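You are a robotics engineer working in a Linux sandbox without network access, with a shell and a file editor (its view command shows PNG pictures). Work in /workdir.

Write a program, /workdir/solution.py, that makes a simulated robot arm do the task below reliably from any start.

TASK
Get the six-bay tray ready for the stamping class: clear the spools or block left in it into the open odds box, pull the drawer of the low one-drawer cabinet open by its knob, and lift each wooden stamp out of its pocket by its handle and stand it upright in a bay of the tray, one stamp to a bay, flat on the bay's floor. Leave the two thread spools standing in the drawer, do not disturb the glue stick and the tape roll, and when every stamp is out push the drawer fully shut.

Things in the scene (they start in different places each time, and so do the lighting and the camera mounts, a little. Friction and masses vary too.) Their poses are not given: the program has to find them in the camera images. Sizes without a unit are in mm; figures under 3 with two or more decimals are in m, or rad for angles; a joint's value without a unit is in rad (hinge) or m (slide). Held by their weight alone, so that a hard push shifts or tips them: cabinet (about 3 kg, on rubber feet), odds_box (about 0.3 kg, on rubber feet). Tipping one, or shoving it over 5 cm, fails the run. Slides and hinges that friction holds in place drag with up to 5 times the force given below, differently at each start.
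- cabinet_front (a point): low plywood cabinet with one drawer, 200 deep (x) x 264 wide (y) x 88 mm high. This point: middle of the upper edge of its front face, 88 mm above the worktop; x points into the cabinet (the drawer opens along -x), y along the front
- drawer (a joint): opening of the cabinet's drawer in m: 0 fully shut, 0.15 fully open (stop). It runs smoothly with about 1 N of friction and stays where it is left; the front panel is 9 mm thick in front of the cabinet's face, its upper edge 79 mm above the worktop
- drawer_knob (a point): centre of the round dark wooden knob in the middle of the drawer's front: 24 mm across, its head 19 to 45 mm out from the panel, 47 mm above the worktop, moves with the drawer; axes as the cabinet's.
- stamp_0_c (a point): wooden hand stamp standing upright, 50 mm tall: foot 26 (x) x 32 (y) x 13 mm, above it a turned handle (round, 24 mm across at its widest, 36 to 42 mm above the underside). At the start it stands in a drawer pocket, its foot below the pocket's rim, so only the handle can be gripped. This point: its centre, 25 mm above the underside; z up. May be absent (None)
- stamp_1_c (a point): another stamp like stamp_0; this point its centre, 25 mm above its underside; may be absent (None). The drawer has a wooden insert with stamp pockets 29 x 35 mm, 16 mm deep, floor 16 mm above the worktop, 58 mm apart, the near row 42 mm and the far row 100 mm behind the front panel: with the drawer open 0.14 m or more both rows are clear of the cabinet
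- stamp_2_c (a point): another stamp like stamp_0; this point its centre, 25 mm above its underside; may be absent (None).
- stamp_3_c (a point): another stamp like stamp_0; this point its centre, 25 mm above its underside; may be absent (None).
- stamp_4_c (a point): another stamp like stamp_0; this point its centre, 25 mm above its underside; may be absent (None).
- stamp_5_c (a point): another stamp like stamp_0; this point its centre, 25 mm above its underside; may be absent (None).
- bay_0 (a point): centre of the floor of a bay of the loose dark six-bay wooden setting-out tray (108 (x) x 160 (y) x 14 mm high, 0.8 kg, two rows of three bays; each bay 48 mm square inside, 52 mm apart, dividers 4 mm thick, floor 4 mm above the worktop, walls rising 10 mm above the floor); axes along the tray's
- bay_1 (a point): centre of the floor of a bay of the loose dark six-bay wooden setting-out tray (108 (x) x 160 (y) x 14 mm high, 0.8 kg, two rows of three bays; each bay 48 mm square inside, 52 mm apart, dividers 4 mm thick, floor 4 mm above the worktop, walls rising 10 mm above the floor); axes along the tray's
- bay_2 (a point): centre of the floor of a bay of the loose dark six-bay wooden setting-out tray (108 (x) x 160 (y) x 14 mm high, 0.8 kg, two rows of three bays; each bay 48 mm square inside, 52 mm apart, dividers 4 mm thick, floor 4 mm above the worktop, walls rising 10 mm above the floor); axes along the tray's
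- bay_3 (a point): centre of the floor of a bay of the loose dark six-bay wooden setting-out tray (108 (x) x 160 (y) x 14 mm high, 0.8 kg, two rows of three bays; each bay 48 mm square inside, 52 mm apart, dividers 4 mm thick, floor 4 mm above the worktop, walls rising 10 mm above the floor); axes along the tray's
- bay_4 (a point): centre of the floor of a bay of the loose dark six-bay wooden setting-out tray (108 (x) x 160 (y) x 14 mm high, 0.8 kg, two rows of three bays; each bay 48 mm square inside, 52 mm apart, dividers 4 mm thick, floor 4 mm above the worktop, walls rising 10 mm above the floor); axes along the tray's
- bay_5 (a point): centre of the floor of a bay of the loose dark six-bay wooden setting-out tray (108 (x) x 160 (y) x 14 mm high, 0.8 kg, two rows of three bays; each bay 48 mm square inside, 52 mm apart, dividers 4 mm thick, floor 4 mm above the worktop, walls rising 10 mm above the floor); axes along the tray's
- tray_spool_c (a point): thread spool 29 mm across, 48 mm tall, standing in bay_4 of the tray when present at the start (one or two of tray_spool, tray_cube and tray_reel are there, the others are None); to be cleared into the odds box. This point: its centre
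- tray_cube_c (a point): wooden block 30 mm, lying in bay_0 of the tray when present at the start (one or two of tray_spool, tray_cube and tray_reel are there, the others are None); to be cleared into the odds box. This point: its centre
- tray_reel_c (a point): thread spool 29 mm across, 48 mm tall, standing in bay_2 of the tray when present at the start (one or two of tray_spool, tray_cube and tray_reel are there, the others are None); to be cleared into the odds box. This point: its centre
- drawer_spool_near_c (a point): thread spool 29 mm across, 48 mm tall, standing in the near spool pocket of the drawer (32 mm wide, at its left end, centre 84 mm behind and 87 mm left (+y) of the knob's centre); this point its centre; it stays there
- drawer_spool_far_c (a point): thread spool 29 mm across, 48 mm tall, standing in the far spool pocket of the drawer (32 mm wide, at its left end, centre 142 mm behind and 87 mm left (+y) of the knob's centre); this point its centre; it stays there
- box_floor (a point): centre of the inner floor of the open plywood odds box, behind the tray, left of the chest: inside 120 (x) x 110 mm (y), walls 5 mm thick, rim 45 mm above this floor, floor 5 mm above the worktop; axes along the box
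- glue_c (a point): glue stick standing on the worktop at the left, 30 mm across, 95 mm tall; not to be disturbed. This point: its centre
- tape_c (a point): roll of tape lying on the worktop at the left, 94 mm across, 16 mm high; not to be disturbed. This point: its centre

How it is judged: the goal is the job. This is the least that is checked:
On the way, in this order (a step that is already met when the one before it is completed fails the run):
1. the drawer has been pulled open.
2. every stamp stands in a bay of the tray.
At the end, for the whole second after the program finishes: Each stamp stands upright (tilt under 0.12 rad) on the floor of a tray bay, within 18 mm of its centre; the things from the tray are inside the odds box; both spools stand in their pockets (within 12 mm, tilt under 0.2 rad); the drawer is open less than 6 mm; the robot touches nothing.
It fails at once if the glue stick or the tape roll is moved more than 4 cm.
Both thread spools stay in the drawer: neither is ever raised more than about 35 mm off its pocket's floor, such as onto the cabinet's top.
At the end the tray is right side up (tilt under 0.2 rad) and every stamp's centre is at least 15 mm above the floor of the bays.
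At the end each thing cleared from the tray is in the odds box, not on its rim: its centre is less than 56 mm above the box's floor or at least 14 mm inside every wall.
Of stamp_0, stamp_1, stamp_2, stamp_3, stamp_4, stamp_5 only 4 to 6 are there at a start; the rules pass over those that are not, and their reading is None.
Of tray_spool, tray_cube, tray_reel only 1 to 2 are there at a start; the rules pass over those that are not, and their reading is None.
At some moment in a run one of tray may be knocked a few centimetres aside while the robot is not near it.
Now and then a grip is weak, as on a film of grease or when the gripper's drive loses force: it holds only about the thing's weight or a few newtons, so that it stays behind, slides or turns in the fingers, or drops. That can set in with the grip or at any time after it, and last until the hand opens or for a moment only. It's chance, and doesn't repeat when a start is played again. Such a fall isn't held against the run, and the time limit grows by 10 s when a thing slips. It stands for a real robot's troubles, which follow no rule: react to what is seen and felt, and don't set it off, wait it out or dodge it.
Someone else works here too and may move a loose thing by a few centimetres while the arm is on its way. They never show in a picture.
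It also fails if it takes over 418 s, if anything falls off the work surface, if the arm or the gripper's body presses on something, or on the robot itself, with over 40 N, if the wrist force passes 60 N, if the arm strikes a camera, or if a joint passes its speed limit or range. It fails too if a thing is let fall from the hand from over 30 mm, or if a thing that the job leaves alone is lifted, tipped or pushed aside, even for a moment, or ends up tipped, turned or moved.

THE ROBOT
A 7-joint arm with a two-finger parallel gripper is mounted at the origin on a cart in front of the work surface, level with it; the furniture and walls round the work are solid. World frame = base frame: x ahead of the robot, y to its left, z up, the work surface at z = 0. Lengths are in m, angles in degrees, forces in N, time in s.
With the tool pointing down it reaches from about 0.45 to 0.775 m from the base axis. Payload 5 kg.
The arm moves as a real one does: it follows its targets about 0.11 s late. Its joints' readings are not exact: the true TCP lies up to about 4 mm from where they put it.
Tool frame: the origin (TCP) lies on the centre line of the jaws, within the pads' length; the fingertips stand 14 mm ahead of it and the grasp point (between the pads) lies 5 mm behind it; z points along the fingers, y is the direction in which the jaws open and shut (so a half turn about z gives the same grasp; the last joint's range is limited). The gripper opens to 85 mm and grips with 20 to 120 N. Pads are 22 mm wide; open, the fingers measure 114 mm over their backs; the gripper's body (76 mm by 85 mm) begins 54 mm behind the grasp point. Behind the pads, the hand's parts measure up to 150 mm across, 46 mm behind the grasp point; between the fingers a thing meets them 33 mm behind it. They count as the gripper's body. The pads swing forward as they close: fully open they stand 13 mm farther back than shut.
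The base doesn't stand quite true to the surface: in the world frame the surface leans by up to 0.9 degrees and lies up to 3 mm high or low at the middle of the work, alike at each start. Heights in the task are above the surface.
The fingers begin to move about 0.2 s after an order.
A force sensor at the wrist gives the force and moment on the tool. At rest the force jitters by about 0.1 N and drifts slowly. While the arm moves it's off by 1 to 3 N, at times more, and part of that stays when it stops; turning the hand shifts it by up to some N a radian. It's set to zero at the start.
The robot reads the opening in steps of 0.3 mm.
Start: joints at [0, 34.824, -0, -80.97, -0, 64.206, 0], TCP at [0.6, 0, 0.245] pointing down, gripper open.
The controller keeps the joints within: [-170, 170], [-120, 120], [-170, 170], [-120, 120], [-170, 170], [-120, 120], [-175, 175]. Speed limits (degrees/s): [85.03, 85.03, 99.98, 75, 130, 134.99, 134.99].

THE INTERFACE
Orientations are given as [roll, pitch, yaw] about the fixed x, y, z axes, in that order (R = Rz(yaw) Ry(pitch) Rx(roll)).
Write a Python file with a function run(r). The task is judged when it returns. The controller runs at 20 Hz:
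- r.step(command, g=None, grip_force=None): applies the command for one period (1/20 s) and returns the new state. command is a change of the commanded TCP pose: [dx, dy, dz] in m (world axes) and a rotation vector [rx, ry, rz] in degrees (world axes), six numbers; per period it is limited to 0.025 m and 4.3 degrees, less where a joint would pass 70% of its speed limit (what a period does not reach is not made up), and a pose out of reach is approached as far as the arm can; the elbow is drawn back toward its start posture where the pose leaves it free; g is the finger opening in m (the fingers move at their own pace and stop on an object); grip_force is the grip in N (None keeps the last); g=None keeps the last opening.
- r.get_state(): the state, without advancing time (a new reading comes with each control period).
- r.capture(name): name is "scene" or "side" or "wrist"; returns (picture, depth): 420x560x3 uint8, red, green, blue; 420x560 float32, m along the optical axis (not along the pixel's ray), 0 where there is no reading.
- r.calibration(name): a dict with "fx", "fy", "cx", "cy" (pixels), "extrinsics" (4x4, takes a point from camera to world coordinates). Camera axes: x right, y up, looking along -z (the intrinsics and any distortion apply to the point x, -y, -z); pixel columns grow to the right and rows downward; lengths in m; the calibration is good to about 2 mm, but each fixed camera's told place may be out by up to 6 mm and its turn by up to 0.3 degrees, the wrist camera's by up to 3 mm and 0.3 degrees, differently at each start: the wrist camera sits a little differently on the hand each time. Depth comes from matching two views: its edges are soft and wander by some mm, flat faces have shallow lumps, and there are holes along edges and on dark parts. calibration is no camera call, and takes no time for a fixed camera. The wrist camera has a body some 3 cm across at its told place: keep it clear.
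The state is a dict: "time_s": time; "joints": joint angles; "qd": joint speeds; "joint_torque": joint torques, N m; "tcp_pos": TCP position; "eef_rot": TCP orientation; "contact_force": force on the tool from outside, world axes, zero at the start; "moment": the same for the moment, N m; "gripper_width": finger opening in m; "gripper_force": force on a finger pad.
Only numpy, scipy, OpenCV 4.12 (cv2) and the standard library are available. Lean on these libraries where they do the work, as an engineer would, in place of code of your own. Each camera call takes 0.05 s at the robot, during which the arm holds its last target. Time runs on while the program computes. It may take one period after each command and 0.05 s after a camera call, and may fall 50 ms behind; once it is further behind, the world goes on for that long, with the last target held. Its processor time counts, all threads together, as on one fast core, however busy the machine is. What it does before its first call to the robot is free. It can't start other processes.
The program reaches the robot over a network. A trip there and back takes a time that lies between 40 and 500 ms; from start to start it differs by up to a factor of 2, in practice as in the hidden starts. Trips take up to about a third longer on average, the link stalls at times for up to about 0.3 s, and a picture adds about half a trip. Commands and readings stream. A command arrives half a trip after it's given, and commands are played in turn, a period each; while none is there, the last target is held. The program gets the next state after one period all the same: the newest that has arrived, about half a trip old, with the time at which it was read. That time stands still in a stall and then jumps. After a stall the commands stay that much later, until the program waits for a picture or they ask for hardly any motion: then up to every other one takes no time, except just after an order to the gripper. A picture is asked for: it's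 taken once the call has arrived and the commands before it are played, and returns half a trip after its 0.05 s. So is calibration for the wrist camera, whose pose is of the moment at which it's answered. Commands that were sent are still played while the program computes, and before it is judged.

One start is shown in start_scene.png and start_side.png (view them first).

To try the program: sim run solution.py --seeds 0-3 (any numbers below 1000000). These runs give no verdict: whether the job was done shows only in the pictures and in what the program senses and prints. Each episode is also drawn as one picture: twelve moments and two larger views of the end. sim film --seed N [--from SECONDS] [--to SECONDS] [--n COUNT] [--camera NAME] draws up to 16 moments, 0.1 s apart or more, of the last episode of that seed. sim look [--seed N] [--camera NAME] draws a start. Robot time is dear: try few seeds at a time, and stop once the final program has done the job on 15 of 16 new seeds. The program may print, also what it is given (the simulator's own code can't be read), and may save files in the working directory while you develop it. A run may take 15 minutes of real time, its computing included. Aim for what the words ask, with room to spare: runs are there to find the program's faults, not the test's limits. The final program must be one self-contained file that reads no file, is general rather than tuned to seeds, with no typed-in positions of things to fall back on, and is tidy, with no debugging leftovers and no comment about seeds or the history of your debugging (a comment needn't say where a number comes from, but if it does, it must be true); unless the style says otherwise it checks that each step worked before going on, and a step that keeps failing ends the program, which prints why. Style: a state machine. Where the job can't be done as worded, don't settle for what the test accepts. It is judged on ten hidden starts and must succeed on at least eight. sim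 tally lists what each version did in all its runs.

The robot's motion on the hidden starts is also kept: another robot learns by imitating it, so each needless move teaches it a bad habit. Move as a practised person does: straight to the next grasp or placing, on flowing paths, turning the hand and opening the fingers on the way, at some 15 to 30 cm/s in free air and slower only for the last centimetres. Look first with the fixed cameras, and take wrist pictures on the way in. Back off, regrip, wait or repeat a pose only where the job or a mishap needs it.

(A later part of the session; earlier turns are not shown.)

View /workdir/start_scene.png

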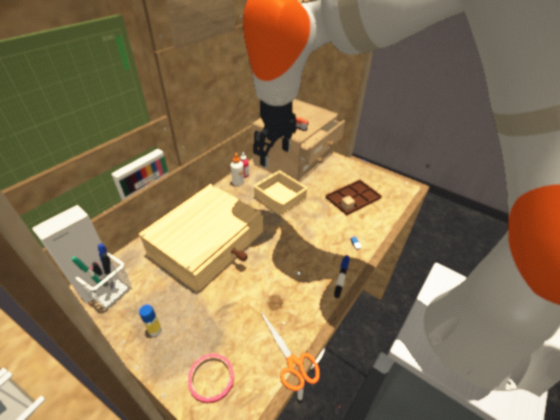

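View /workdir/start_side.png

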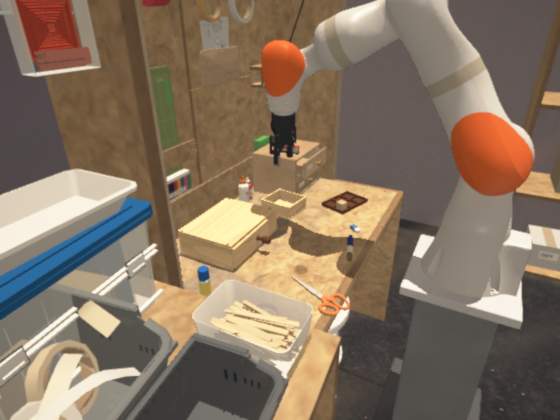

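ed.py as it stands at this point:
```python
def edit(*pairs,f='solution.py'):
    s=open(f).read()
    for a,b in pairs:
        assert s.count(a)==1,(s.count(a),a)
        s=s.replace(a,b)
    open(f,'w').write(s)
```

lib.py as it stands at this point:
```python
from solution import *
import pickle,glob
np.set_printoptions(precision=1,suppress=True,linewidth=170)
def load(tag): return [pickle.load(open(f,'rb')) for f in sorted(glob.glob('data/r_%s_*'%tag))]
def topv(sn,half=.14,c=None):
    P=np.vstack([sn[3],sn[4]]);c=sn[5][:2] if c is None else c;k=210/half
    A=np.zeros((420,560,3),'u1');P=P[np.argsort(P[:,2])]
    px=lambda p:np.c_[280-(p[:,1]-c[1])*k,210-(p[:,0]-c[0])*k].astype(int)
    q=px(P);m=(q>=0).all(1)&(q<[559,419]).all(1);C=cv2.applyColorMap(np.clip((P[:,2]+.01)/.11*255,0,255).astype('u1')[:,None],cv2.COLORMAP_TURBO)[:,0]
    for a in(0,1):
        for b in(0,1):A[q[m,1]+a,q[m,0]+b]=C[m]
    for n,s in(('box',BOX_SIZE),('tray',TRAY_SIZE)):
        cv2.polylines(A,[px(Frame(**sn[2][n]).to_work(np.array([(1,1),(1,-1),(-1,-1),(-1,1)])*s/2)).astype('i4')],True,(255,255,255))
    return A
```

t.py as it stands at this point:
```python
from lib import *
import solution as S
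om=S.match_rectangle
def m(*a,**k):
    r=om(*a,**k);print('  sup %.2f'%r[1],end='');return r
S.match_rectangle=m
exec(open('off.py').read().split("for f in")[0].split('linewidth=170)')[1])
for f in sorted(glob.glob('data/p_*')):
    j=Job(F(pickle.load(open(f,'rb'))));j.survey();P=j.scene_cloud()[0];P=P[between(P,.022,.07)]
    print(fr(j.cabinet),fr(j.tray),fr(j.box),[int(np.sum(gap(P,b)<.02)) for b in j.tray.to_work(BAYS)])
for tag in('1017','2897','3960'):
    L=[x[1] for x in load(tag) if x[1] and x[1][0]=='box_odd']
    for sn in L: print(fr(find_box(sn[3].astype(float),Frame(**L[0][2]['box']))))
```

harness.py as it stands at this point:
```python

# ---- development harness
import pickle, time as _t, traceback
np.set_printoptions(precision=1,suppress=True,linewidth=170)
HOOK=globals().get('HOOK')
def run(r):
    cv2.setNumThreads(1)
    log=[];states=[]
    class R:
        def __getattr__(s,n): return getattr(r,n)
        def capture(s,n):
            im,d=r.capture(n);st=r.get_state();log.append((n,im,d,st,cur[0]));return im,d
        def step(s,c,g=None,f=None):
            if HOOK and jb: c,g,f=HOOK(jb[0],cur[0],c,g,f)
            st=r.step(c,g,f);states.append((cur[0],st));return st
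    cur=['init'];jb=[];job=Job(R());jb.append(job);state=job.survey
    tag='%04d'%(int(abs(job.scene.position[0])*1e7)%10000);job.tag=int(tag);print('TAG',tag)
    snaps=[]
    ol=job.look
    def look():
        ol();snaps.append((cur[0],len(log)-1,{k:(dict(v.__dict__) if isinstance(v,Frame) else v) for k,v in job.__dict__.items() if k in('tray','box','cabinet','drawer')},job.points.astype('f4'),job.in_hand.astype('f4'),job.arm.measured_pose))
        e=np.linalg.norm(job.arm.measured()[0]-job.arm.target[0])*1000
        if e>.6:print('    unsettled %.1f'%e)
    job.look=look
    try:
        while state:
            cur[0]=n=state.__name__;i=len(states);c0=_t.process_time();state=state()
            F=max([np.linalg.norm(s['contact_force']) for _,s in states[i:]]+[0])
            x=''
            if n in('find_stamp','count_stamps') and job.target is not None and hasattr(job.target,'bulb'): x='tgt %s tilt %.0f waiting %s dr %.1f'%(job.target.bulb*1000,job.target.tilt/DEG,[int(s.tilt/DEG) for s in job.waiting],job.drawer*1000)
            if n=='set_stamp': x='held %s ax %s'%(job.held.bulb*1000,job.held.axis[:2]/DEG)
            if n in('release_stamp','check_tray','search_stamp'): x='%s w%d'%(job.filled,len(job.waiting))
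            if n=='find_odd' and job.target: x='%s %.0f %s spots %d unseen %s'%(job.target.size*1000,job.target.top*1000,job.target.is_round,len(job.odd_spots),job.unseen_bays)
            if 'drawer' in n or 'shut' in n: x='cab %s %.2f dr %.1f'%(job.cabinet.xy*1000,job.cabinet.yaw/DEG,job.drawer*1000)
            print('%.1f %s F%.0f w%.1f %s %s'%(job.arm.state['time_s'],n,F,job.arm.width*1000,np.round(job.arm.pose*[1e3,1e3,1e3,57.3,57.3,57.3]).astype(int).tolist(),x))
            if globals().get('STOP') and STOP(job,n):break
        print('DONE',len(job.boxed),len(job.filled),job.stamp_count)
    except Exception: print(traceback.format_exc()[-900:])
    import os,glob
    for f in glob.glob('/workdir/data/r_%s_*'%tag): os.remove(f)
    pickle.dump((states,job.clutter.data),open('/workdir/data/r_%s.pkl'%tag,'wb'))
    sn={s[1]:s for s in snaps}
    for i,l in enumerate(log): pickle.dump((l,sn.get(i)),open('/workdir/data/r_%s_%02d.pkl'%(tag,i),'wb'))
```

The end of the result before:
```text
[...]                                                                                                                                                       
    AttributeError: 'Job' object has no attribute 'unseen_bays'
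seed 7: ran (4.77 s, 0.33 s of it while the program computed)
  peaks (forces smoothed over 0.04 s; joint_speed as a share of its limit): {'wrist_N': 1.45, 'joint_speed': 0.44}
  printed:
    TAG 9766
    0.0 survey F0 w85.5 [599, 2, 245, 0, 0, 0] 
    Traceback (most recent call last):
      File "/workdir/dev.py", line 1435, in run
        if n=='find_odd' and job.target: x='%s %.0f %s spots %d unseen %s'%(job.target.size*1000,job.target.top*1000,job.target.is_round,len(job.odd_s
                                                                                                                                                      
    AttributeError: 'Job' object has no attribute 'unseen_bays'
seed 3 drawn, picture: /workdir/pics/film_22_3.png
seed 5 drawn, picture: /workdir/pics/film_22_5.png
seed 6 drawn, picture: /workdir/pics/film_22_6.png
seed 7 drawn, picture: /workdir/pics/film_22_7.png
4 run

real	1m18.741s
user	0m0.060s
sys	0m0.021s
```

```bash
cd /workdir; python3 - <<'E'
from ed import edit
edit((" unseen %s'%","'%"),(",job.unseen_bays",""),
("            print('%.1f %s F%.0f w%.1f %s %s'%(job.arm.state['time_s'],n,","""            routine=F<15 and np.abs(job.arm.pose[3:5]).max()<.04 and abs(job.arm.pose[5])<.5 and (n in('survey','stamp_lost','grip_odd','check_cleared') or n in('grip_stamp','find_stamp') and job.target.stands_on(POCKET_FLOOR) or n=='set_stamp' and state==job.release_stamp)
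            if not routine: print('%.1f #%d %s F%.0f w%.1f %s %s'%(job.arm.state['time_s'],len(log)-1,n,"""),f='harness.py')
E
cat > drop.py <<'E'

_d={}
def HOOK(job,n,c,g,f):
    if not _d:
        rng=np.random.default_rng(job.tag+SALT);_d.update(odd=[rng.uniform(.05,.9)] if ODD else [],st=list(rng.uniform(.03,.97,NST)),k=0,skip=None)
    if _d['k']:
        _d['k']-=1
        return c,(0. if _d['k']==0 else g),f
    p=job.arm.pose
    if n in('box_odd','set_stamp') and job.gripped_at is not _d['skip'] and p[2]>.1:
        q=_d['odd' if n=='box_odd' else 'st'];goal=job.box.xy if n=='box_odd' else job.tray.xy
        if q and (n=='box_odd' or job.target.stands_on(POCKET_FLOOR)) and gap(p,job.gripped_at)+.06>q[0]*gap(goal,job.gripped_at):
            print('FORCED DROP %.2f'%q.pop(0));_d['k']=3;_d['skip']=job.gripped_at
            return c,job.grip_width+.01,f
    return c,g,f
E
mk(){ (cat solution.py; echo "$1"; cat drop.py harness.py) > dev.py; }; mk "SALT,ODD,NST=0,1,3"; time sim run dev.py --seeds 3,5,6,7 | cut -c1-190
```

```text
seed 3: ran (217.25 s, 3.72 s of it while the program computed)
  peaks (forces smoothed over 0.04 s; joint_speed as a share of its limit): {'wrist_N': 37.61, 'joint_speed': 0.58}; upsets: ['odds_box was moved 25 mm at 1.7 s', 'tray knocked at 41.6 s']
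  printed:
    TAG 8604
    3.7 #2 find_odd F3 w49.9 [397, -354, 136, 0, 0, -14] [25.6 27.8] 52 True spots 1
    FORCED DROP 0.24
    7.3 s: a thing from the tray slipped out of the fingers
    7.3 #2 box_odd F4 w0.0 [552, -158, 120, 0, 0, -4] 
    8.9 #3 search_odd F5 w70.0 [463, -214, 200, 0, 0, 0] 
    10.3 #4 find_odd F2 w49.9 [416, -244, 135, 0, 0, -16] [27.9 29.4] 34 False spots 1
    17.0 #6 box_odd F6 w43.6 [670, -87, 35, 0, 0, 1] 
    19.8 #7 find_odd F3 w49.9 [458, -307, 136, 0, 0, -16] [25.3 45.5] 39 False spots 0
    26.1 #9 box_odd F3 w42.2 [617, -87, 43, 0, 0, 1] 
    32.9 #11 open_drawer F14 w22.7 [411, 150, 47, 0, 0, 6] cab [598.3 168.6] 5.78 dr 146.0
    34.8 #12 count_stamps F11 w39.9 [498, 129, 135, 0, 0, 6] tgt [497.4 128.9  54.1] tilt 0 waiting [0, 0, 0, 0, 0, 0] dr 144.6
    FORCED DROP 0.97
    39.5 #12 set_stamp F3 w1.7 [439, -366, 120, 0, 0, -16] held [ 0.  0. -1.] ax [0. 0.]
    39.5 s: a stamp slipped out of the fingers
    40.9 #13 search_stamp F2 w70.0 [442, -339, 200, 0, 0, 0] set() w6
    42.5 s: the tray has moved 38 mm
    42.5 #14 find_stamp F2 w39.9 [499, -341, 135, 0, 0, 0] tgt [ 461.  -344.1   12.8] tilt 115 waiting [114, 0, 0, 0, 0, 0] dr 144.6
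    45.6 #14 grip_stamp F1 w22.4 [461, -344, 20, 7, 13, -29] 
    49.7 #14 right_stamp F3 w22.4 [460, -104, 22, 0, 0, -75] 
    50.4 s: a stamp has to be gripped again
    50.4 #15 release_stamp F2 w36.4 [460, -104, 22, 0, 0, -75] set() w6
    52.0 #16 find_stamp F2 w39.9 [460, -105, 135, 0, 0, -75] tgt [ 460.3 -105.5   13.1] tilt 97 waiting [97, 0, 0, 0, 0, 0] dr 144.6
    55.5 #16 grip_stamp F2 w22.4 [460, -105, 18, 27, 13, -64] 
    59.3 #16 right_stamp F2 w22.4 [460, -102, 35, 0, 0, -75] 
    60.0 s: a stamp has to be gripped again
    60.0 #17 release_stamp F2 w36.4 [460, -102, 35, 0, 0, -75] set() w6
    61.8 #18 find_stamp F2 w39.9 [463, -115, 135, 0, 0, -75] tgt [ 463.3 -116.8   12.6] tilt 115 waiting [115, 0, 0, 0, 0, 0] dr 144.6
    66.2 #18 grip_stamp F2 w22.7 [463, -116, 19, 45, 1, -89] 
    67.2 #18 right_stamp F1 w0.0 [463, -116, 128, 43, 1, -89] 
    67.2 s: a stamp slipped out of the fingers
    67.2 #18 stamp_lost F0 w0.0 [463, -116, 128, 43, 1, -89] 
    70.5 #19 find_stamp F2 w39.9 [463, -117, 135, 0, 0, -89] tgt [ 462.7 -117.9   13. ] tilt 97 waiting [97, 0, 0, 0, 0, 0] dr 144.6
    74.8 #19 grip_stamp F2 w22.4 [463, -117, 19, 44, 7, -81] 
    81.5 #19 right_stamp F3 w22.4 [479, -100, 42, -41, -11, -75] 
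    82.2 s: a stamp has to be gripped again
    82.2 #20 release_stamp F2 w36.4 [479, -100, 42, -41, -11, -75] set() w6
    86.0 #21 find_stamp F2 w39.9 [479, -101, 135, 0, 0, -75] tgt [ 478.6 -102.6   38. ] tilt 0 waiting [0, 0, 0, 0, 0, 0] dr 144.6
    90.1 #21 grip_stamp F6 w22.4 [479, -103, 37, 0, 0, 16] 
    94.7 #23 release_stamp F2 w36.4 [400, -369, 42, 0, 0, -15] {1} w5
    FORCED DROP 0.85
    102.3 #24 set_stamp F3 w2.9 [352, -351, 120, 0, 0, -15] held [ 0.  0. -1.] ax [-0.  0.]
    102.3 s: a stamp slipped out of the fingers
    103.8 #25 search_stamp F3 w70.0 [374, -290, 200, 0, 0, 0] {1} w5
    105.3 #26 find_stamp F2 w39.9 [368, -305, 135, 0, 0, 0] tgt [ 369.1 -307.    16.6] tilt 118 waiting [117, 0, 0, 0, 0] dr 144.6
    109.3 #26 grip_stamp F2 w26.1 [371, -279, 35, 0, 0, 87] 
    112.3 #26 right_stamp F3 w26.1 [461, -77, 33, 0, 0, 90] 
    113.0 s: a stamp has to be gripped again
    113.0 #27 release_stamp F2 w40.2 [461, -77, 33, 0, 0, 90] {1} w5
    114.8 #28 find_stamp F2 w39.9 [454, -101, 135, 0, 0, 90] tgt [ 453.3 -101.8   12.7] tilt 98 waiting [97, 0, 0, 0, 0] dr 144.6
    119.2 #28 grip_stamp F2 w22.4 [453, -101, 19, 44, -9, 78] 
    125.9 #28 right_stamp F2 w22.4 [462, -119, 42, -41, 11, 75] 
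    126.7 s: a stamp has to be gripped again
    126.7 #29 release_stamp F2 w36.4 [462, -119, 42, -41, 11, 75] {1} w5
    130.4 #30 find_stamp F2 w39.9 [462, -120, 135, 0, 0, 75] tgt [ 461.  -120.8   38. ] tilt 0 waiting [0, 0, 0, 0, 0] dr 144.6
    134.2 #30 grip_stamp F5 w22.4 [461, -121, 37, 0, 0, -15] 
    138.4 #32 release_stamp F1 w36.4 [349, -356, 42, 0, 0, -15] {0, 1} w4
    FORCED DROP 0.41
    145.7 #33 set_stamp F3 w0.0 [444, -237, 123, 0, 0, -11] held [-0.  0. -1.] ax [-0.  0.]
    145.7 s: a stamp slipped out of the fingers
    147.3 #34 search_stamp F3 w70.0 [481, -137, 200, 0, 0, 0] {0, 1} w4
    149.2 #35 find_stamp F2 w39.9 [495, -154, 135, 0, 0, 0] tgt [ 495.2 -155.9   13. ] tilt 96 waiting [96, 0, 0, 0] dr 144.6
    154.2 #35 grip_stamp F2 w22.4 [495, -155, 19, 44, -8, 79] 
    160.9 #35 right_stamp F2 w22.4 [463, -99, 42, -41, 11, 75] 
    161.7 s: a stamp has to be gripped again
    161.7 #36 release_stamp F33 w36.4 [463, -99, 42, -41, 11, 75] {0, 1} w4
    165.5 #37 find_stamp F2 w39.9 [461, -100, 135, 0, 0, 75] tgt [ 461.3 -100.2   38. ] tilt 0 waiting [0, 0, 0, 0] dr 144.6
    169.4 #37 grip_stamp F5 w22.4 [461, -100, 37, 0, 0, -13] 
    173.7 #39 release_stamp F1 w36.4 [414, -319, 42, 0, 0, -15] {0, 1, 3} w3
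    183.9 #42 release_stamp F1 w36.4 [363, -305, 42, 0, 0, -15] {0, 1, 2, 3} w2
    194.3 #45 release_stamp F1 w36.4 [427, -268, 42, 0, 0, -15] {0, 1, 2, 3, 5} w1
    204.6 #48 release_stamp F1 w36.4 [377, -255, 42, 0, 0, -15] {0, 1, 2, 3, 4, 5} w0
    206.3 #49 check_tray F3 w45.1 [374, -308, 155, 0, 0, -15] {0, 1, 2, 3, 4, 5} w0
    213.6 #50 shut_drawer F17 w22.7 [556, 165, 47, 0, 0, 6] cab [598.2 169.1] 5.85 dr 0.3
    215.6 #52 check_shut F17 w45.1 [556, 165, 134, 0, 0, 6] cab [598.  167.7] 5.63 dr 0.0
    DONE 2 6 6
seed 5: ran (106.03 s, 1.71 s of it while the program computed)
  peaks (forces smoothed over 0.04 s; joint_speed as a share of its limit): {'wrist_N': 9.58, 'joint_speed': 0.42}; upsets: ['tray knocked at 24.3 s']
  printed:
    TAG 8279
    3.2 #2 find_odd F2 w49.9 [454, -320, 136, 0, 0, -22] [25.3 27.5] 52 True spots 0
    FORCED DROP 0.10
    6.6 s: a thing from the tray slipped out of the fingers
    6.6 #2 box_odd F3 w0.0 [558, -158, 120, 0, 0, -11] 
    8.1 #3 search_odd F3 w70.0 [505, -239, 200, 0, 0, 0] 
    9.5 #4 find_odd F2 w49.9 [485, -271, 135, 0, 0, -21] [39.2 22.2] 41 False spots 0
    13.1 #4 grip_odd F3 w28.1 [484, -270, 31, 0, 0, 63] 
    17.4 #6 box_odd F4 w42.2 [636, -68, 43, 0, 0, 85] 
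    24.7 #8 open_drawer F6 w22.7 [461, 223, 47, 0, 0, 1] cab [649.  226.6] 1.10 dr 146.0
    26.5 #9 count_stamps F4 w39.9 [546, 196, 135, 0, 0, 1] tgt [544.7 194.9  54.2] tilt 0 waiting [0, 0, 0, 0, 0] dr 144.9
    FORCED DROP 0.48
    30.5 #9 set_stamp F2 w0.0 [431, -191, 124, 0, 0, -14] held [-0.  0. -1.] ax [-0.  0.]
    30.5 s: a stamp slipped out of the fingers
    31.9 s: the tray has moved 66 mm
    31.9 #10 search_stamp F2 w70.0 [457, -106, 201, 0, 0, 0] set() w5
    33.2 #11 find_stamp F2 w39.9 [475, -37, 135, 0, 0, 0] tgt [476.4 -36.8  38.1] tilt 0 waiting [0, 0, 0, 0, 0] dr 144.9
    35.4 #11 grip_stamp F6 w22.4 [476, -37, 37, 0, 0, -14] 
    39.9 #13 release_stamp F1 w36.4 [446, -370, 42, 0, 0, -21] {0} w4
    FORCED DROP 0.40
    47.1 #14 set_stamp F3 w0.0 [524, -186, 125, 0, 0, -14] held [ 0.  0. -1.] ax [-0.  0.]
    47.1 s: a stamp slipped out of the fingers
    48.5 #15 search_stamp F3 w70.0 [530, -100, 201, 0, 0, 0] {0} w4
    49.8 #16 find_stamp F2 w39.9 [532, -53, 135, 0, 0, 0] tgt [533.4 -51.6  38. ] tilt 0 waiting [0, 0, 0, 0] dr 144.9
    52.0 #16 grip_stamp F6 w22.4 [533, -52, 37, 0, 0, -21] 
    56.4 #18 release_stamp F1 w36.4 [515, -340, 42, 0, 0, -21] {0, 3} w3
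    FORCED DROP 0.27
    63.3 #19 set_stamp F3 w0.0 [529, -111, 127, 0, 0, -11] held [-0.  0. -1.] ax [-0.  0.]
    63.3 s: a stamp slipped out of the fingers
    64.7 #20 search_stamp F3 w70.0 [554, -30, 201, 0, 0, 0] {0, 3} w3
    66.0 #21 find_stamp F2 w39.9 [567, 31, 135, 0, 0, 0] tgt [568.   31.7  37.9] tilt 0 waiting [0, 0, 0] dr 144.9
    67.9 #21 grip_stamp F5 w22.4 [568, 32, 37, 0, 0, -9] 
    72.3 #23 release_stamp F1 w36.4 [466, -321, 42, 0, 0, -21] {0, 2, 3} w2
    82.4 #26 release_stamp F1 w36.4 [484, -273, 42, 0, 0, -21] {0, 2, 3, 4} w1
    93.2 #29 release_stamp F1 w36.4 [495, -389, 42, 0, 0, -21] {0, 1, 2, 3, 4} w0
    95.0 #30 check_tray F3 w45.1 [476, -326, 155, 0, 0, -21] {0, 1, 2, 3, 4} w0
    102.7 #31 shut_drawer F10 w22.7 [607, 226, 47, 0, 0, 1] cab [649.  226.5] 1.30 dr 0.3
    104.4 #33 check_shut F9 w45.1 [607, 226, 134, 0, 0, 1] cab [648.5 225.8] 1.39 dr 0.0
    DONE 1 5 5
seed 6: ran (196.06 s, 3.19 s of it while the program computed)
  peaks (forces smoothed over 0.04 s; joint_speed as a share of its limit): {'wrist_N': 18.36, 'joint_speed': 0.7}; upsets: ['tray knocked at 9.2 s']
  printed:
    TAG 7504
    3.5 #2 find_odd F2 w49.9 [444, -329, 136, 0, 0, -6] [24.4 26.9] 52 True spots 1
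    FORCED DROP 0.58
    7.8 s: a thing from the tray slipped out of the fingers
    7.8 #2 box_odd F4 w0.0 [628, -108, 120, 0, 0, 6] 
    9.3 #3 search_odd F2 w70.0 [542, -146, 200, 0, 0, 0] 
    10.8 s: the tray has moved 37 mm
    10.8 #4 find_odd F2 w49.9 [481, -201, 135, 0, 0, -8] [26.9 29.5] 34 False spots 1
    17.3 #6 box_odd F5 w43.6 [681, -105, 35, 0, 0, 6] 
    19.9 #7 find_odd F3 w49.9 [480, -136, 136, 0, 0, -8] [46.1 23.6] 28 False spots 0
    23.9 #7 grip_odd F5 w28.1 [479, -135, 17, 0, 0, 76] 
    25.0 s: a thing from the tray slipped out of the fingers
    25.0 #7 box_odd F5 w2.6 [503, -131, 120, 0, 0, 65] 
    27.5 #8 find_odd F4 w49.9 [479, -135, 135, 0, 0, -7] [48.1 22.8] 28 False spots 0
    31.4 #8 grip_odd F5 w28.1 [479, -135, 17, 0, 0, 76] 
    36.2 #10 box_odd F5 w42.2 [629, -111, 25, 0, 0, 6] 
    43.2 #12 open_drawer F15 w22.7 [442, 174, 47, 0, 0, 3] cab [630.2 183.4] 2.72 dr 146.0
    45.2 #13 count_stamps F9 w39.9 [528, 150, 135, 0, 0, 3] tgt [526.4 149.4  54.3] tilt 0 waiting [0, 0, 0, 0, 0] dr 145.6
    FORCED DROP 0.80
    49.5 #13 set_stamp F4 w2.9 [439, -291, 120, 0, 0, -7] held [ 0.  0. -1.] ax [-0.  0.]
    49.5 s: a stamp slipped out of the fingers
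    50.9 #14 search_stamp F3 w70.0 [453, -220, 201, 0, 0, 0] set() w5
    52.7 #15 find_stamp F2 w39.9 [470, -116, 135, 0, 0, 0] tgt [ 471.8 -114.6   13. ] tilt 97 waiting [97, 0, 0, 0, 0] dr 145.6
    57.7 #15 grip_stamp F3 w22.4 [472, -115, 19, -44, 11, 75] 
    64.4 #15 right_stamp F3 w22.4 [513, -72, 42, 41, -11, 75] 
    65.1 s: a stamp has to be gripped again
    65.1 #16 release_stamp F2 w36.4 [513, -72, 42, 41, -11, 75] set() w5
    68.8 #17 find_stamp F3 w39.9 [519, -63, 135, 0, 0, 75] tgt [519.6 -63.1  38.2] tilt 0 waiting [0, 0, 0, 0, 0] dr 145.6
    72.8 #17 grip_stamp F5 w22.4 [520, -63, 37, 0, 0, -18] 
    77.1 #19 release_stamp F1 w36.4 [435, -300, 42, 0, 0, -8] {0} w4
    FORCED DROP 0.28
    83.7 #20 set_stamp F3 w0.0 [504, -157, 124, 0, 0, -5] held [ 0.  0. -1.] ax [-0.  0.]
    83.7 s: a stamp slipped out of the fingers
    85.2 #21 search_stamp F3 w70.0 [514, -51, 200, 0, 0, 0] {0} w4
    86.9 #22 find_stamp F2 w39.9 [521, 46, 135, 0, 0, 0] tgt [522.1  48.3  13.3] tilt 95 waiting [0, 95, 0, 0] dr 145.6
    86.9 s: no room for the fingers round a stamp
    86.9 #22 grip_stamp F0 w39.9 [521, 46, 135, 0, 0, 0] 
    87.8 #23 find_stamp F0 w39.9 [522, 48, 135, 0, 0, 0] tgt [522.2  46.8  13. ] tilt 97 waiting [0, 97, 0, 0] dr 145.6
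    87.8 s: no room for the fingers round a stamp
    87.8 #23 grip_stamp F0 w39.9 [522, 48, 135, 0, 0, 0] 
    88.7 #24 find_stamp F0 w39.9 [522, 47, 135, 0, 0, 0] tgt [522.2  46.3  12.8] tilt 103 waiting [0, 102, 0, 0] dr 145.6
    92.7 #24 grip_stamp F4 w25.3 [519, 15, 29, 0, 0, 84] 
    95.4 #24 right_stamp F4 w25.3 [507, -96, 30, 0, 0, 75] 
    96.2 s: a stamp has to be gripped again
    96.2 #25 release_stamp F3 w39.3 [507, -96, 30, 0, 0, 75] {0} w4
    97.9 #26 find_stamp F3 w39.9 [514, -66, 135, 0, 0, 75] tgt [514.4 -66.8  13.1] tilt 97 waiting [97, 0, 0, 0] dr 145.6
    102.0 #26 grip_stamp F4 w22.4 [515, -66, 21, -36, 8, 77] 
    108.5 #26 right_stamp F3 w22.4 [513, -74, 44, 45, -12, 75] 
    109.4 s: a stamp has to be gripped again
    109.4 #27 release_stamp F3 w36.4 [513, -74, 44, 45, -12, 75] {0} w4
    113.3 #28 find_stamp F3 w39.9 [512, -75, 135, 0, 0, 75] tgt [513.2 -75.   38.1] tilt 0 waiting [0, 0, 0, 0] dr 145.6
    117.3 #28 grip_stamp F6 w22.4 [513, -75, 37, 0, 0, -15] 
    121.4 #30 release_stamp F1 w36.4 [494, -256, 42, 0, 0, -8] {0, 3} w3
    FORCED DROP 0.38
    128.3 #31 set_stamp F3 w0.0 [480, -145, 124, 0, 0, -5] held [ 0.  0. -1.] ax [-0.  0.]
    128.3 s: a stamp slipped out of the fingers
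    129.8 #32 search_stamp F3 w70.0 [515, -44, 201, 0, 0, 0] {0, 3} w3
    131.2 #33 find_stamp F2 w39.9 [528, -64, 135, 0, 0, 0] tgt [528.4 -65.1  12.9] tilt 102 waiting [102, 0, 0] dr 145.6
    135.4 #33 grip_stamp F3 w22.4 [528, -65, 17, 0, 0, -88] 
    137.8 #33 right_stamp F4 w22.4 [515, -66, 18, 0, 0, -90] 
    138.7 s: a stamp has to be gripped again
    138.7 #34 release_stamp F3 w36.4 [515, -66, 18, 0, 0, -90] {0, 3} w3
    140.3 #35 find_stamp F4 w39.9 [515, -65, 135, 0, 0, -90] tgt [514.8 -66.   13. ] tilt 97 waiting [97, 0, 0] dr 145.6
    144.7 #35 grip_stamp F3 w22.4 [515, -65, 19, 43, -12, -105] 
    151.4 #35 right_stamp F4 w22.4 [517, -60, 42, -41, 11, -105] 
    152.2 s: a stamp has to be gripped again
    152.2 #36 release_stamp F3 w36.4 [517, -60, 42, -41, 11, -105] {0, 3} w3
    156.0 #37 find_stamp F4 w39.9 [513, -62, 135, 0, 0, -90] tgt [512.4 -63.   38.1] tilt 0 waiting [0, 0, 0] dr 145.6
    159.7 #37 grip_stamp F5 w22.4 [512, -63, 37, 0, 0, -11] 
    163.7 #39 release_stamp F1 w36.4 [442, -249, 42, 0, 0, -8] {0, 2, 3} w2
    173.5 #42 release_stamp F2 w36.4 [501, -205, 42, 0, 0, -8] {0, 2, 3, 5} w1
    183.5 #45 release_stamp F2 w36.4 [450, -198, 42, 0, 0, -7] {0, 2, 3, 4, 5} w0
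    185.3 #46 check_tray F2 w45.1 [454, -250, 155, 0, 0, -7] {0, 2, 3, 4, 5} w0
    192.5 #47 shut_drawer F18 w22.7 [588, 182, 47, 0, 0, 3] cab [630.2 183.7] 2.79 dr 0.3
    194.5 #49 check_shut F18 w45.1 [588, 182, 134, 0, 0, 3] cab [629.7 182.7] 2.99 dr 0.0
    DONE 2 5 5
seed 7: ran (161.79 s, 2.42 s of it while the program computed)
  peaks (forces smoothed over 0.04 s; joint_speed as a share of its limit): {'wrist_N': 16.36, 'joint_speed': 0.57}; upsets: ['tray knocked at 14.6 s']
  printed:
    TAG 9766
    3.2 #2 find_odd F2 w49.9 [392, -211, 137, 0, 0, 14] [28.8 27.5] 34 False spots 0
    FORCED DROP 0.78
    7.8 s: a thing from the tray slipped out of the fingers
    7.8 #3 box_odd F5 w0.0 [635, -83, 118, 0, 0, -5] 
    9.1 #4 search_odd F3 w70.0 [635, -83, 200, 0, 0, 0] 
    10.6 #5 find_odd F2 w49.9 [523, -89, 136, 0, 0, 15] [27.5 28.4] 30 False spots 0
    12.7 #5 grip_odd F15 w30.1 [522, -88, 17, 0, 0, 17] 
    16.9 #7 box_odd F5 w44.2 [632, -91, 25, 0, 0, -4] 
    23.9 #9 open_drawer F10 w22.7 [448, 235, 47, 0, 0, 1] cab [635.6 237.2] 0.71 dr 146.0
    25.8 #10 count_stamps F10 w39.9 [532, 207, 135, 0, 0, 1] tgt [530.7 206.   54.2] tilt 0 waiting [0, 0, 0, 0, 0] dr 145.5
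    FORCED DROP 0.97
    31.0 s: the tray has moved 54 mm
    31.0 #11 set_stamp F3 w0.0 [475, -308, 122, 0, 0, 15] held [ 0.  0. -1.] ax [-0.  0.]
    31.0 s: a stamp slipped out of the fingers
    32.4 #12 search_stamp F1 w70.0 [475, -308, 200, 0, 0, 0] set() w5
    34.0 #13 find_stamp F2 w39.9 [463, -195, 135, 0, 0, 0] tgt [ 463.4 -191.3   12.5] tilt 116 waiting [116, 0, 0, 0, 0] dr 145.5
    37.3 #13 grip_stamp F3 w22.7 [463, -191, 16, 0, 0, -56] 
    40.6 #13 right_stamp F3 w22.7 [474, -36, 18, 0, 0, -105] 
    41.3 s: a stamp has to be gripped again
    41.3 #14 release_stamp F2 w36.7 [474, -36, 18, 0, 0, -105] set() w5
    43.2 #15 find_stamp F3 w39.9 [473, -39, 134, 0, 0, -90] tgt [473.1 -38.5  12.8] tilt 103 waiting [102, 0, 0, 0, 0] dr 145.5
    49.4 #15 grip_stamp F2 w22.4 [473, -39, 19, -36, 27, 52] 
    56.2 #15 right_stamp F2 w22.4 [491, -42, 41, 38, -22, 60] 
    56.9 s: a stamp has to be gripped again
    56.9 #16 release_stamp F2 w36.4 [491, -42, 41, 38, -22, 60] set() w5
    60.8 #17 find_stamp F2 w39.9 [494, -42, 135, 0, 0, 60] tgt [495.7 -42.5  37.9] tilt 0 waiting [0, 0, 0, 0, 0] dr 145.5
    64.8 #17 grip_stamp F4 w22.4 [496, -42, 37, 0, 0, -35] 
    68.6 #18 set_stamp F4 w22.4 [423, -292, 42, 0, 0, -75] held [ 0.1  0.  -0.9] ax [-0.  0.]
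    69.2 #19 release_stamp F2 w36.4 [423, -292, 42, 0, 0, -75] {1} w4
    FORCED DROP 0.58
    77.0 #20 set_stamp F3 w0.0 [373, -222, 121, 0, 0, 14] held [ 0.  0. -1.] ax [-0.  0.]
    77.0 s: a stamp slipped out of the fingers
    78.6 #21 search_stamp F3 w70.0 [430, -132, 201, 0, 0, 0] {1} w4
    80.1 #22 find_stamp F2 w39.9 [434, -73, 135, 0, 0, 0] tgt [435.7 -71.5  37.9] tilt 0 waiting [0, 0, 0, 0] dr 145.5
    81.8 #22 grip_stamp F7 w22.4 [436, -71, 37, 0, 0, 1] 
    85.7 #24 release_stamp F1 w36.4 [358, -255, 42, 0, 0, 15] {1, 2} w3
    FORCED DROP 0.30
    93.0 #25 set_stamp F3 w0.0 [472, -85, 125, 0, 0, 10] held [ 0.  0. -1.] ax [0. 0.]
    93.0 s: a stamp slipped out of the fingers
    94.5 #26 search_stamp F3 w70.0 [510, 10, 201, 0, 0, 0] {1, 2} w3
    96.0 #27 find_stamp F2 w39.9 [540, -9, 135, 0, 0, 0] tgt [540.  -10.4  12.5] tilt 109 waiting [108, 0, 0] dr 145.5
    100.0 #27 grip_stamp F2 w22.4 [540, -10, 17, 0, 0, 83] 
    102.7 #27 right_stamp F3 w22.4 [474, -36, 18, 0, 0, 90] 
    103.4 s: a stamp has to be gripped again
    103.4 #28 release_stamp F2 w36.4 [474, -36, 18, 0, 0, 90] {1, 2} w3
    105.0 #29 find_stamp F3 w39.9 [473, -34, 135, 0, 0, 90] tgt [472.9 -34.1  12.6] tilt 98 waiting [98, 0, 0] dr 145.5
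    109.3 #29 grip_stamp F2 w22.4 [473, -33, 19, 44, 7, 99] 
    116.0 #29 right_stamp F3 w22.4 [472, -30, 42, -41, -11, 105] 
    116.7 s: a stamp has to be gripped again
    116.7 #30 release_stamp F3 w36.4 [472, -30, 42, -41, -11, 105] {1, 2} w3
    120.5 #31 find_stamp F3 w39.9 [472, -32, 135, 0, 0, 90] tgt [471.5 -32.7  37.9] tilt 0 waiting [0, 0, 0] dr 145.5
    124.0 #31 grip_stamp F6 w22.4 [471, -33, 37, 0, 0, 13] 
    128.1 #33 release_stamp F1 w36.4 [409, -242, 42, 0, 0, 15] {1, 2, 3} w2
    138.5 #36 release_stamp F2 w36.4 [395, -191, 42, 0, 0, 15] {1, 2, 3, 5} w1
    149.2 #39 release_stamp F1 w36.4 [371, -306, 42, 0, 0, 15] {0, 1, 2, 3, 5} w0
    151.0 #40 check_tray F2 w45.1 [369, -253, 155, 0, 0, 15] {0, 1, 2, 3, 5} w0
    158.3 #41 shut_drawer F16 w22.7 [593, 236, 47, 0, 0, 1] cab [635.6 236.4] 0.51 dr 0.3
    160.2 #43 check_shut F16 w45.1 [593, 236, 134, 0, 0, 1] cab [635.5 236.2] 0.84 dr 0.0
    DONE 1 5 5
seed 3 drawn, picture: /workdir/pics/film_26_3.png
seed 5 drawn, picture: /workdir/pics/film_26_5.png
seed 6 drawn, picture: /workdir/pics/film_26_6.png
seed 7 drawn, picture: /workdir/pics/film_26_7.png
4 run

real	14m11.731s
user	0m0.063s
sys	0m0.018s
```

View /workdir/pics/film_26_3.png

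```bash
cd /workdir; cat >> lib.py <<'E'
def one(tag,i): return pickle.load(open('data/r_%s_%02d.pkl'%(tag,i),'rb'))
def job(tag,i):
    l,sn=one(tag,i);j=Job.__new__(Job)
    for k,v in sn[2].items(): setattr(j,k,Frame(**v) if isinstance(v,dict) else v)
    j.clutter=HeightMap();j.clutter.data=pickle.load(open('data/r_%s.pkl'%tag,'rb'))[1];j.points=sn[3].astype(float);return j,l,sn
def sheet(items,f='a.png'):
    X=[one(*i) for i in items];cv2.imwrite(f,np.vstack([np.hstack([x[0][1][...,::-1] for x in X]),np.hstack([topv(x[1],.09) if x[1] else 0*x[0][1] for x in X])]))
E
cat > t.py <<'E'
from lib import *
import time
I=[('8604',14),('8604',18),('8604',26),('7504',22),('7504',24),('7504',33),('9766',13),('9766',15),('9766',27),('8604',16)]
sheet(I[:4])
for tag,i in I:
    j,l,sn=job(tag,i);P=j.loose(j.points);P=P[gap(P,sn[5])<.09];g=max(clusters(P,link=.004),key=len)
    t=time.time();s=fallen_stamp(g);t=time.time()-t
    s2,sh2=fit_stamp(g,[s]);s3,sh3=fit_stamp(g,[Stamp(s.bulb,Rotation.from_rotvec(lean_of(s.axis)*(97*DEG/s.tilt-1))*s.rotation*turn(r)) for r in(0,np.pi/2)])
    print(tag,i,len(g),round(t,2),[(round(q.tilt/DEG),round(q.foot[2]*1000),round(float(np.abs(q.distance(g)).mean()*1000),2)) for q in(s,s2,s3)],g[:,2].max())
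st=pickle.load(open('data/r_8604.pkl','rb'))[0]
for n,s in st:
    if 160.8<s['time_s']<162.5:print(n,s['time_s'],s['contact_force'],s['gripper_width'],s['tcp_pos']*1000)
E
python3 t.py
```

View /workdir/a.png

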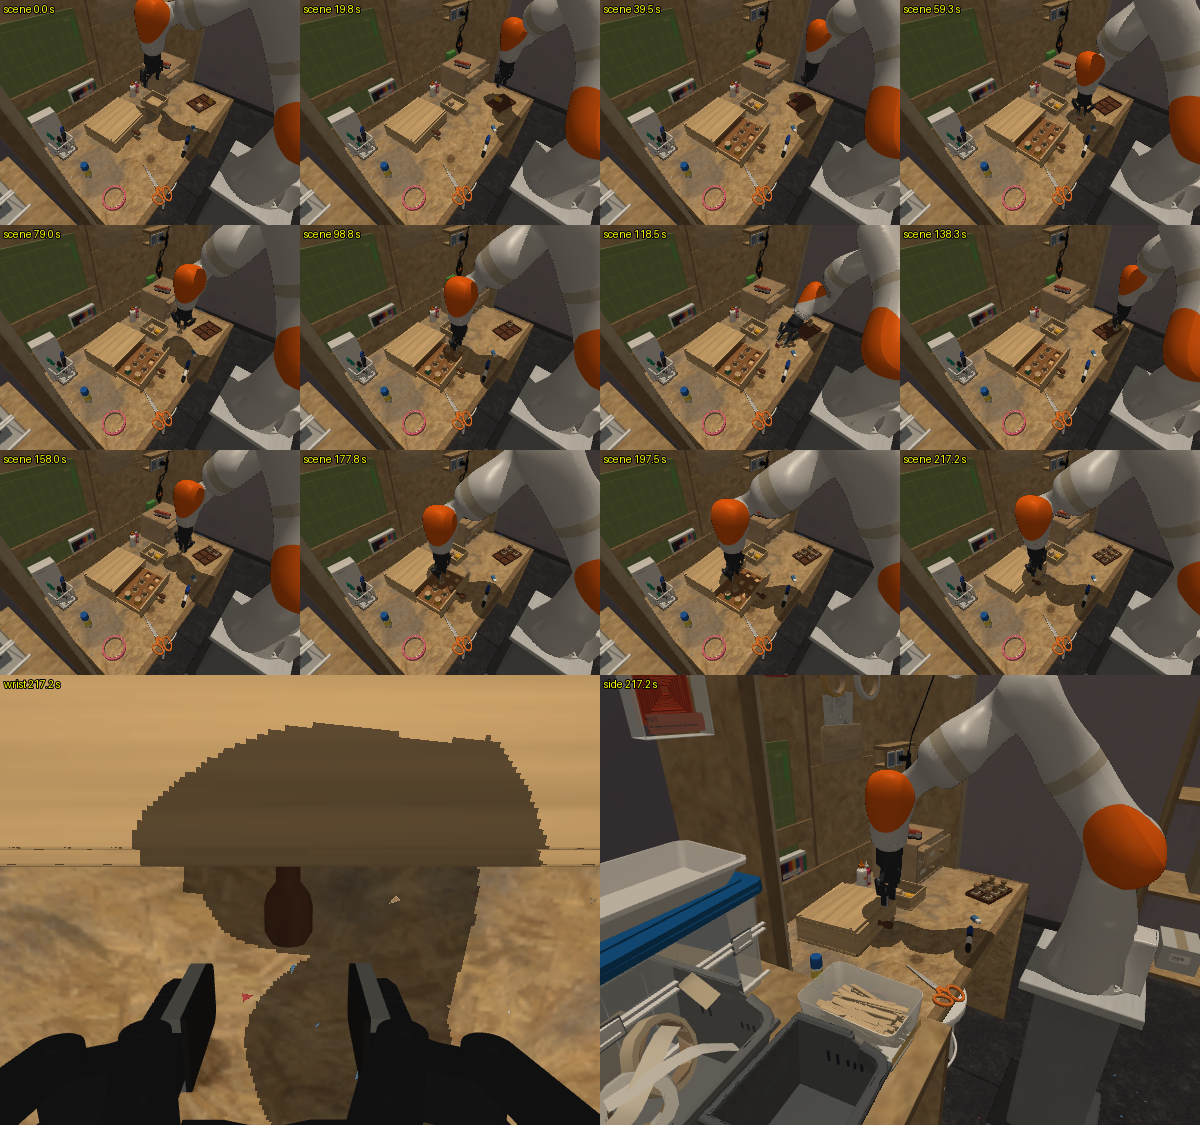

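```text
8604 14 587 0.43 [(115, 26, 1.18), (109, 24, 0.39), (109, 24, 0.39)] 0.03993525356054306
8604 18 619 0.49 [(115, 26, 1.4), (102, 20, 0.61), (97, 17, 0.37)] 0.03273766487836838
8604 26 642 0.63 [(1, 10, 0.35), (1, 10, 0.35), (106, 51, 7.41)] 0.0532468743622303
7504 22 581 0.75 [(95, 16, 0.65), (97, 17, 0.38), (97, 17, 0.38)] 0.03330604359507561
7504 24 545 0.71 [(103, 20, 0.55), (102, 20, 0.52), (97, 17, 0.35)] 0.03319088742136955
7504 33 572 0.7 [(102, 20, 0.68), (102, 20, 0.58), (97, 17, 0.46)] 0.033311497420072556
9766 13 585 0.61 [(116, 27, 1.52), (98, 17, 0.4), (98, 17, 0.4)] 0.0335303395986557
9766 15 567 0.54 [(103, 20, 0.58), (103, 20, 0.57), (98, 17, 0.38)] 0.03311775252223015
9766 27 560 0.62 [(109, 23, 1.39), (98, 17, 0.37), (98, 17, 0.37)] 0.03305256739258766
8604 16 645 0.65 [(97, 17, 0.38), (97, 17, 0.38), (97, 17, 0.38)] 0.032876353710889816
right_stamp 160.8083 [-0.3  0.3 -0.5] 0.022386 [462.8 -99.8  62.6]
right_stamp 160.8833 [-0.8  0.6 -0.4] 0.022386 [462.7 -99.7  55.2]
right_stamp 160.925 [-0.4  0.2 -0.9] 0.022386 [462.7 -99.6  52. ]
release_stamp 160.975 [-0.3  0.5 -0.4] 0.022386 [462.8 -99.6  48.8]
release_stamp 160.975 [-0.3  0.5 -0.4] 0.022386 [462.8 -99.6  48.8]
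release_stamp 160.975 [-0.3  0.5 -0.4] 0.022386 [462.8 -99.6  48.8]
release_stamp 160.975 [-0.3  0.5 -0.4] 0.022386 [462.8 -99.6  48.8]
release_stamp 161.1833 [-0.9  5.5 27.3] 0.022386 [462.6 -99.7  41.3]
release_stamp 161.225 [-1.4  6.3 32.7] 0.022386 [462.7 -99.8  41.1]
find_stamp 161.725 [-0.5  0.1 -0.2] 0.036448999999999995 [462.8 -99.5  39.9]
find_stamp 161.8083 [-0.5  0.1 -0.3] 0.036448999999999995 [462.7 -99.5  39.9]
find_stamp 161.85 [-0.5  0.2 -0.2] 0.036448999999999995 [462.7 -99.6  39.9]
find_stamp 161.9083 [-0.5  0.1 -0.2] 0.036448999999999995 [462.8 -99.5  39.9]
find_stamp 161.95 [-0.5  0.3 -0.3] 0.036448999999999995 [462.8 -99.5  39.9]
find_stamp 161.9917 [-0.6  0.2 -0.3] 0.036448999999999995 [462.7 -99.5  39.9]
find_stamp 162.05 [-0.5  0.3 -0.4] 0.036448999999999995 [462.7 -99.6  40.2]
find_stamp 162.1 [-0.6  0.7 -0.4] 0.036448999999999995 [462.7 -99.6  40.8]
find_stamp 162.1333 [-0.6  0.4 -0.8] 0.036448999999999995 [462.7 -99.6  41.6]
find_stamp 162.2083 [-0.5  0.4 -0.1] 0.036448999999999995 [462.7 -99.6  43.9]
find_stamp 162.25 [-0.5  0.1 -0.7] 0.036448999999999995 [462.7 -99.6  45.6]
find_stamp 162.2833 [-0.6 -0.  -1.3] 0.036448999999999995 [462.7 -99.6  47.3]
find_stamp 162.35 [-0.9  0.3 -0.7] 0.036448999999999995 [462.7 -99.7  51.3]
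find_stamp 162.4083 [-0.9 -0.1 -1.1] 0.036448999999999995 [462.7 -99.7  56.3]
find_stamp 162.4583 [-0.8  0.5 -1.2] 0.036448999999999995 [462.8 -99.8  61.8]
```

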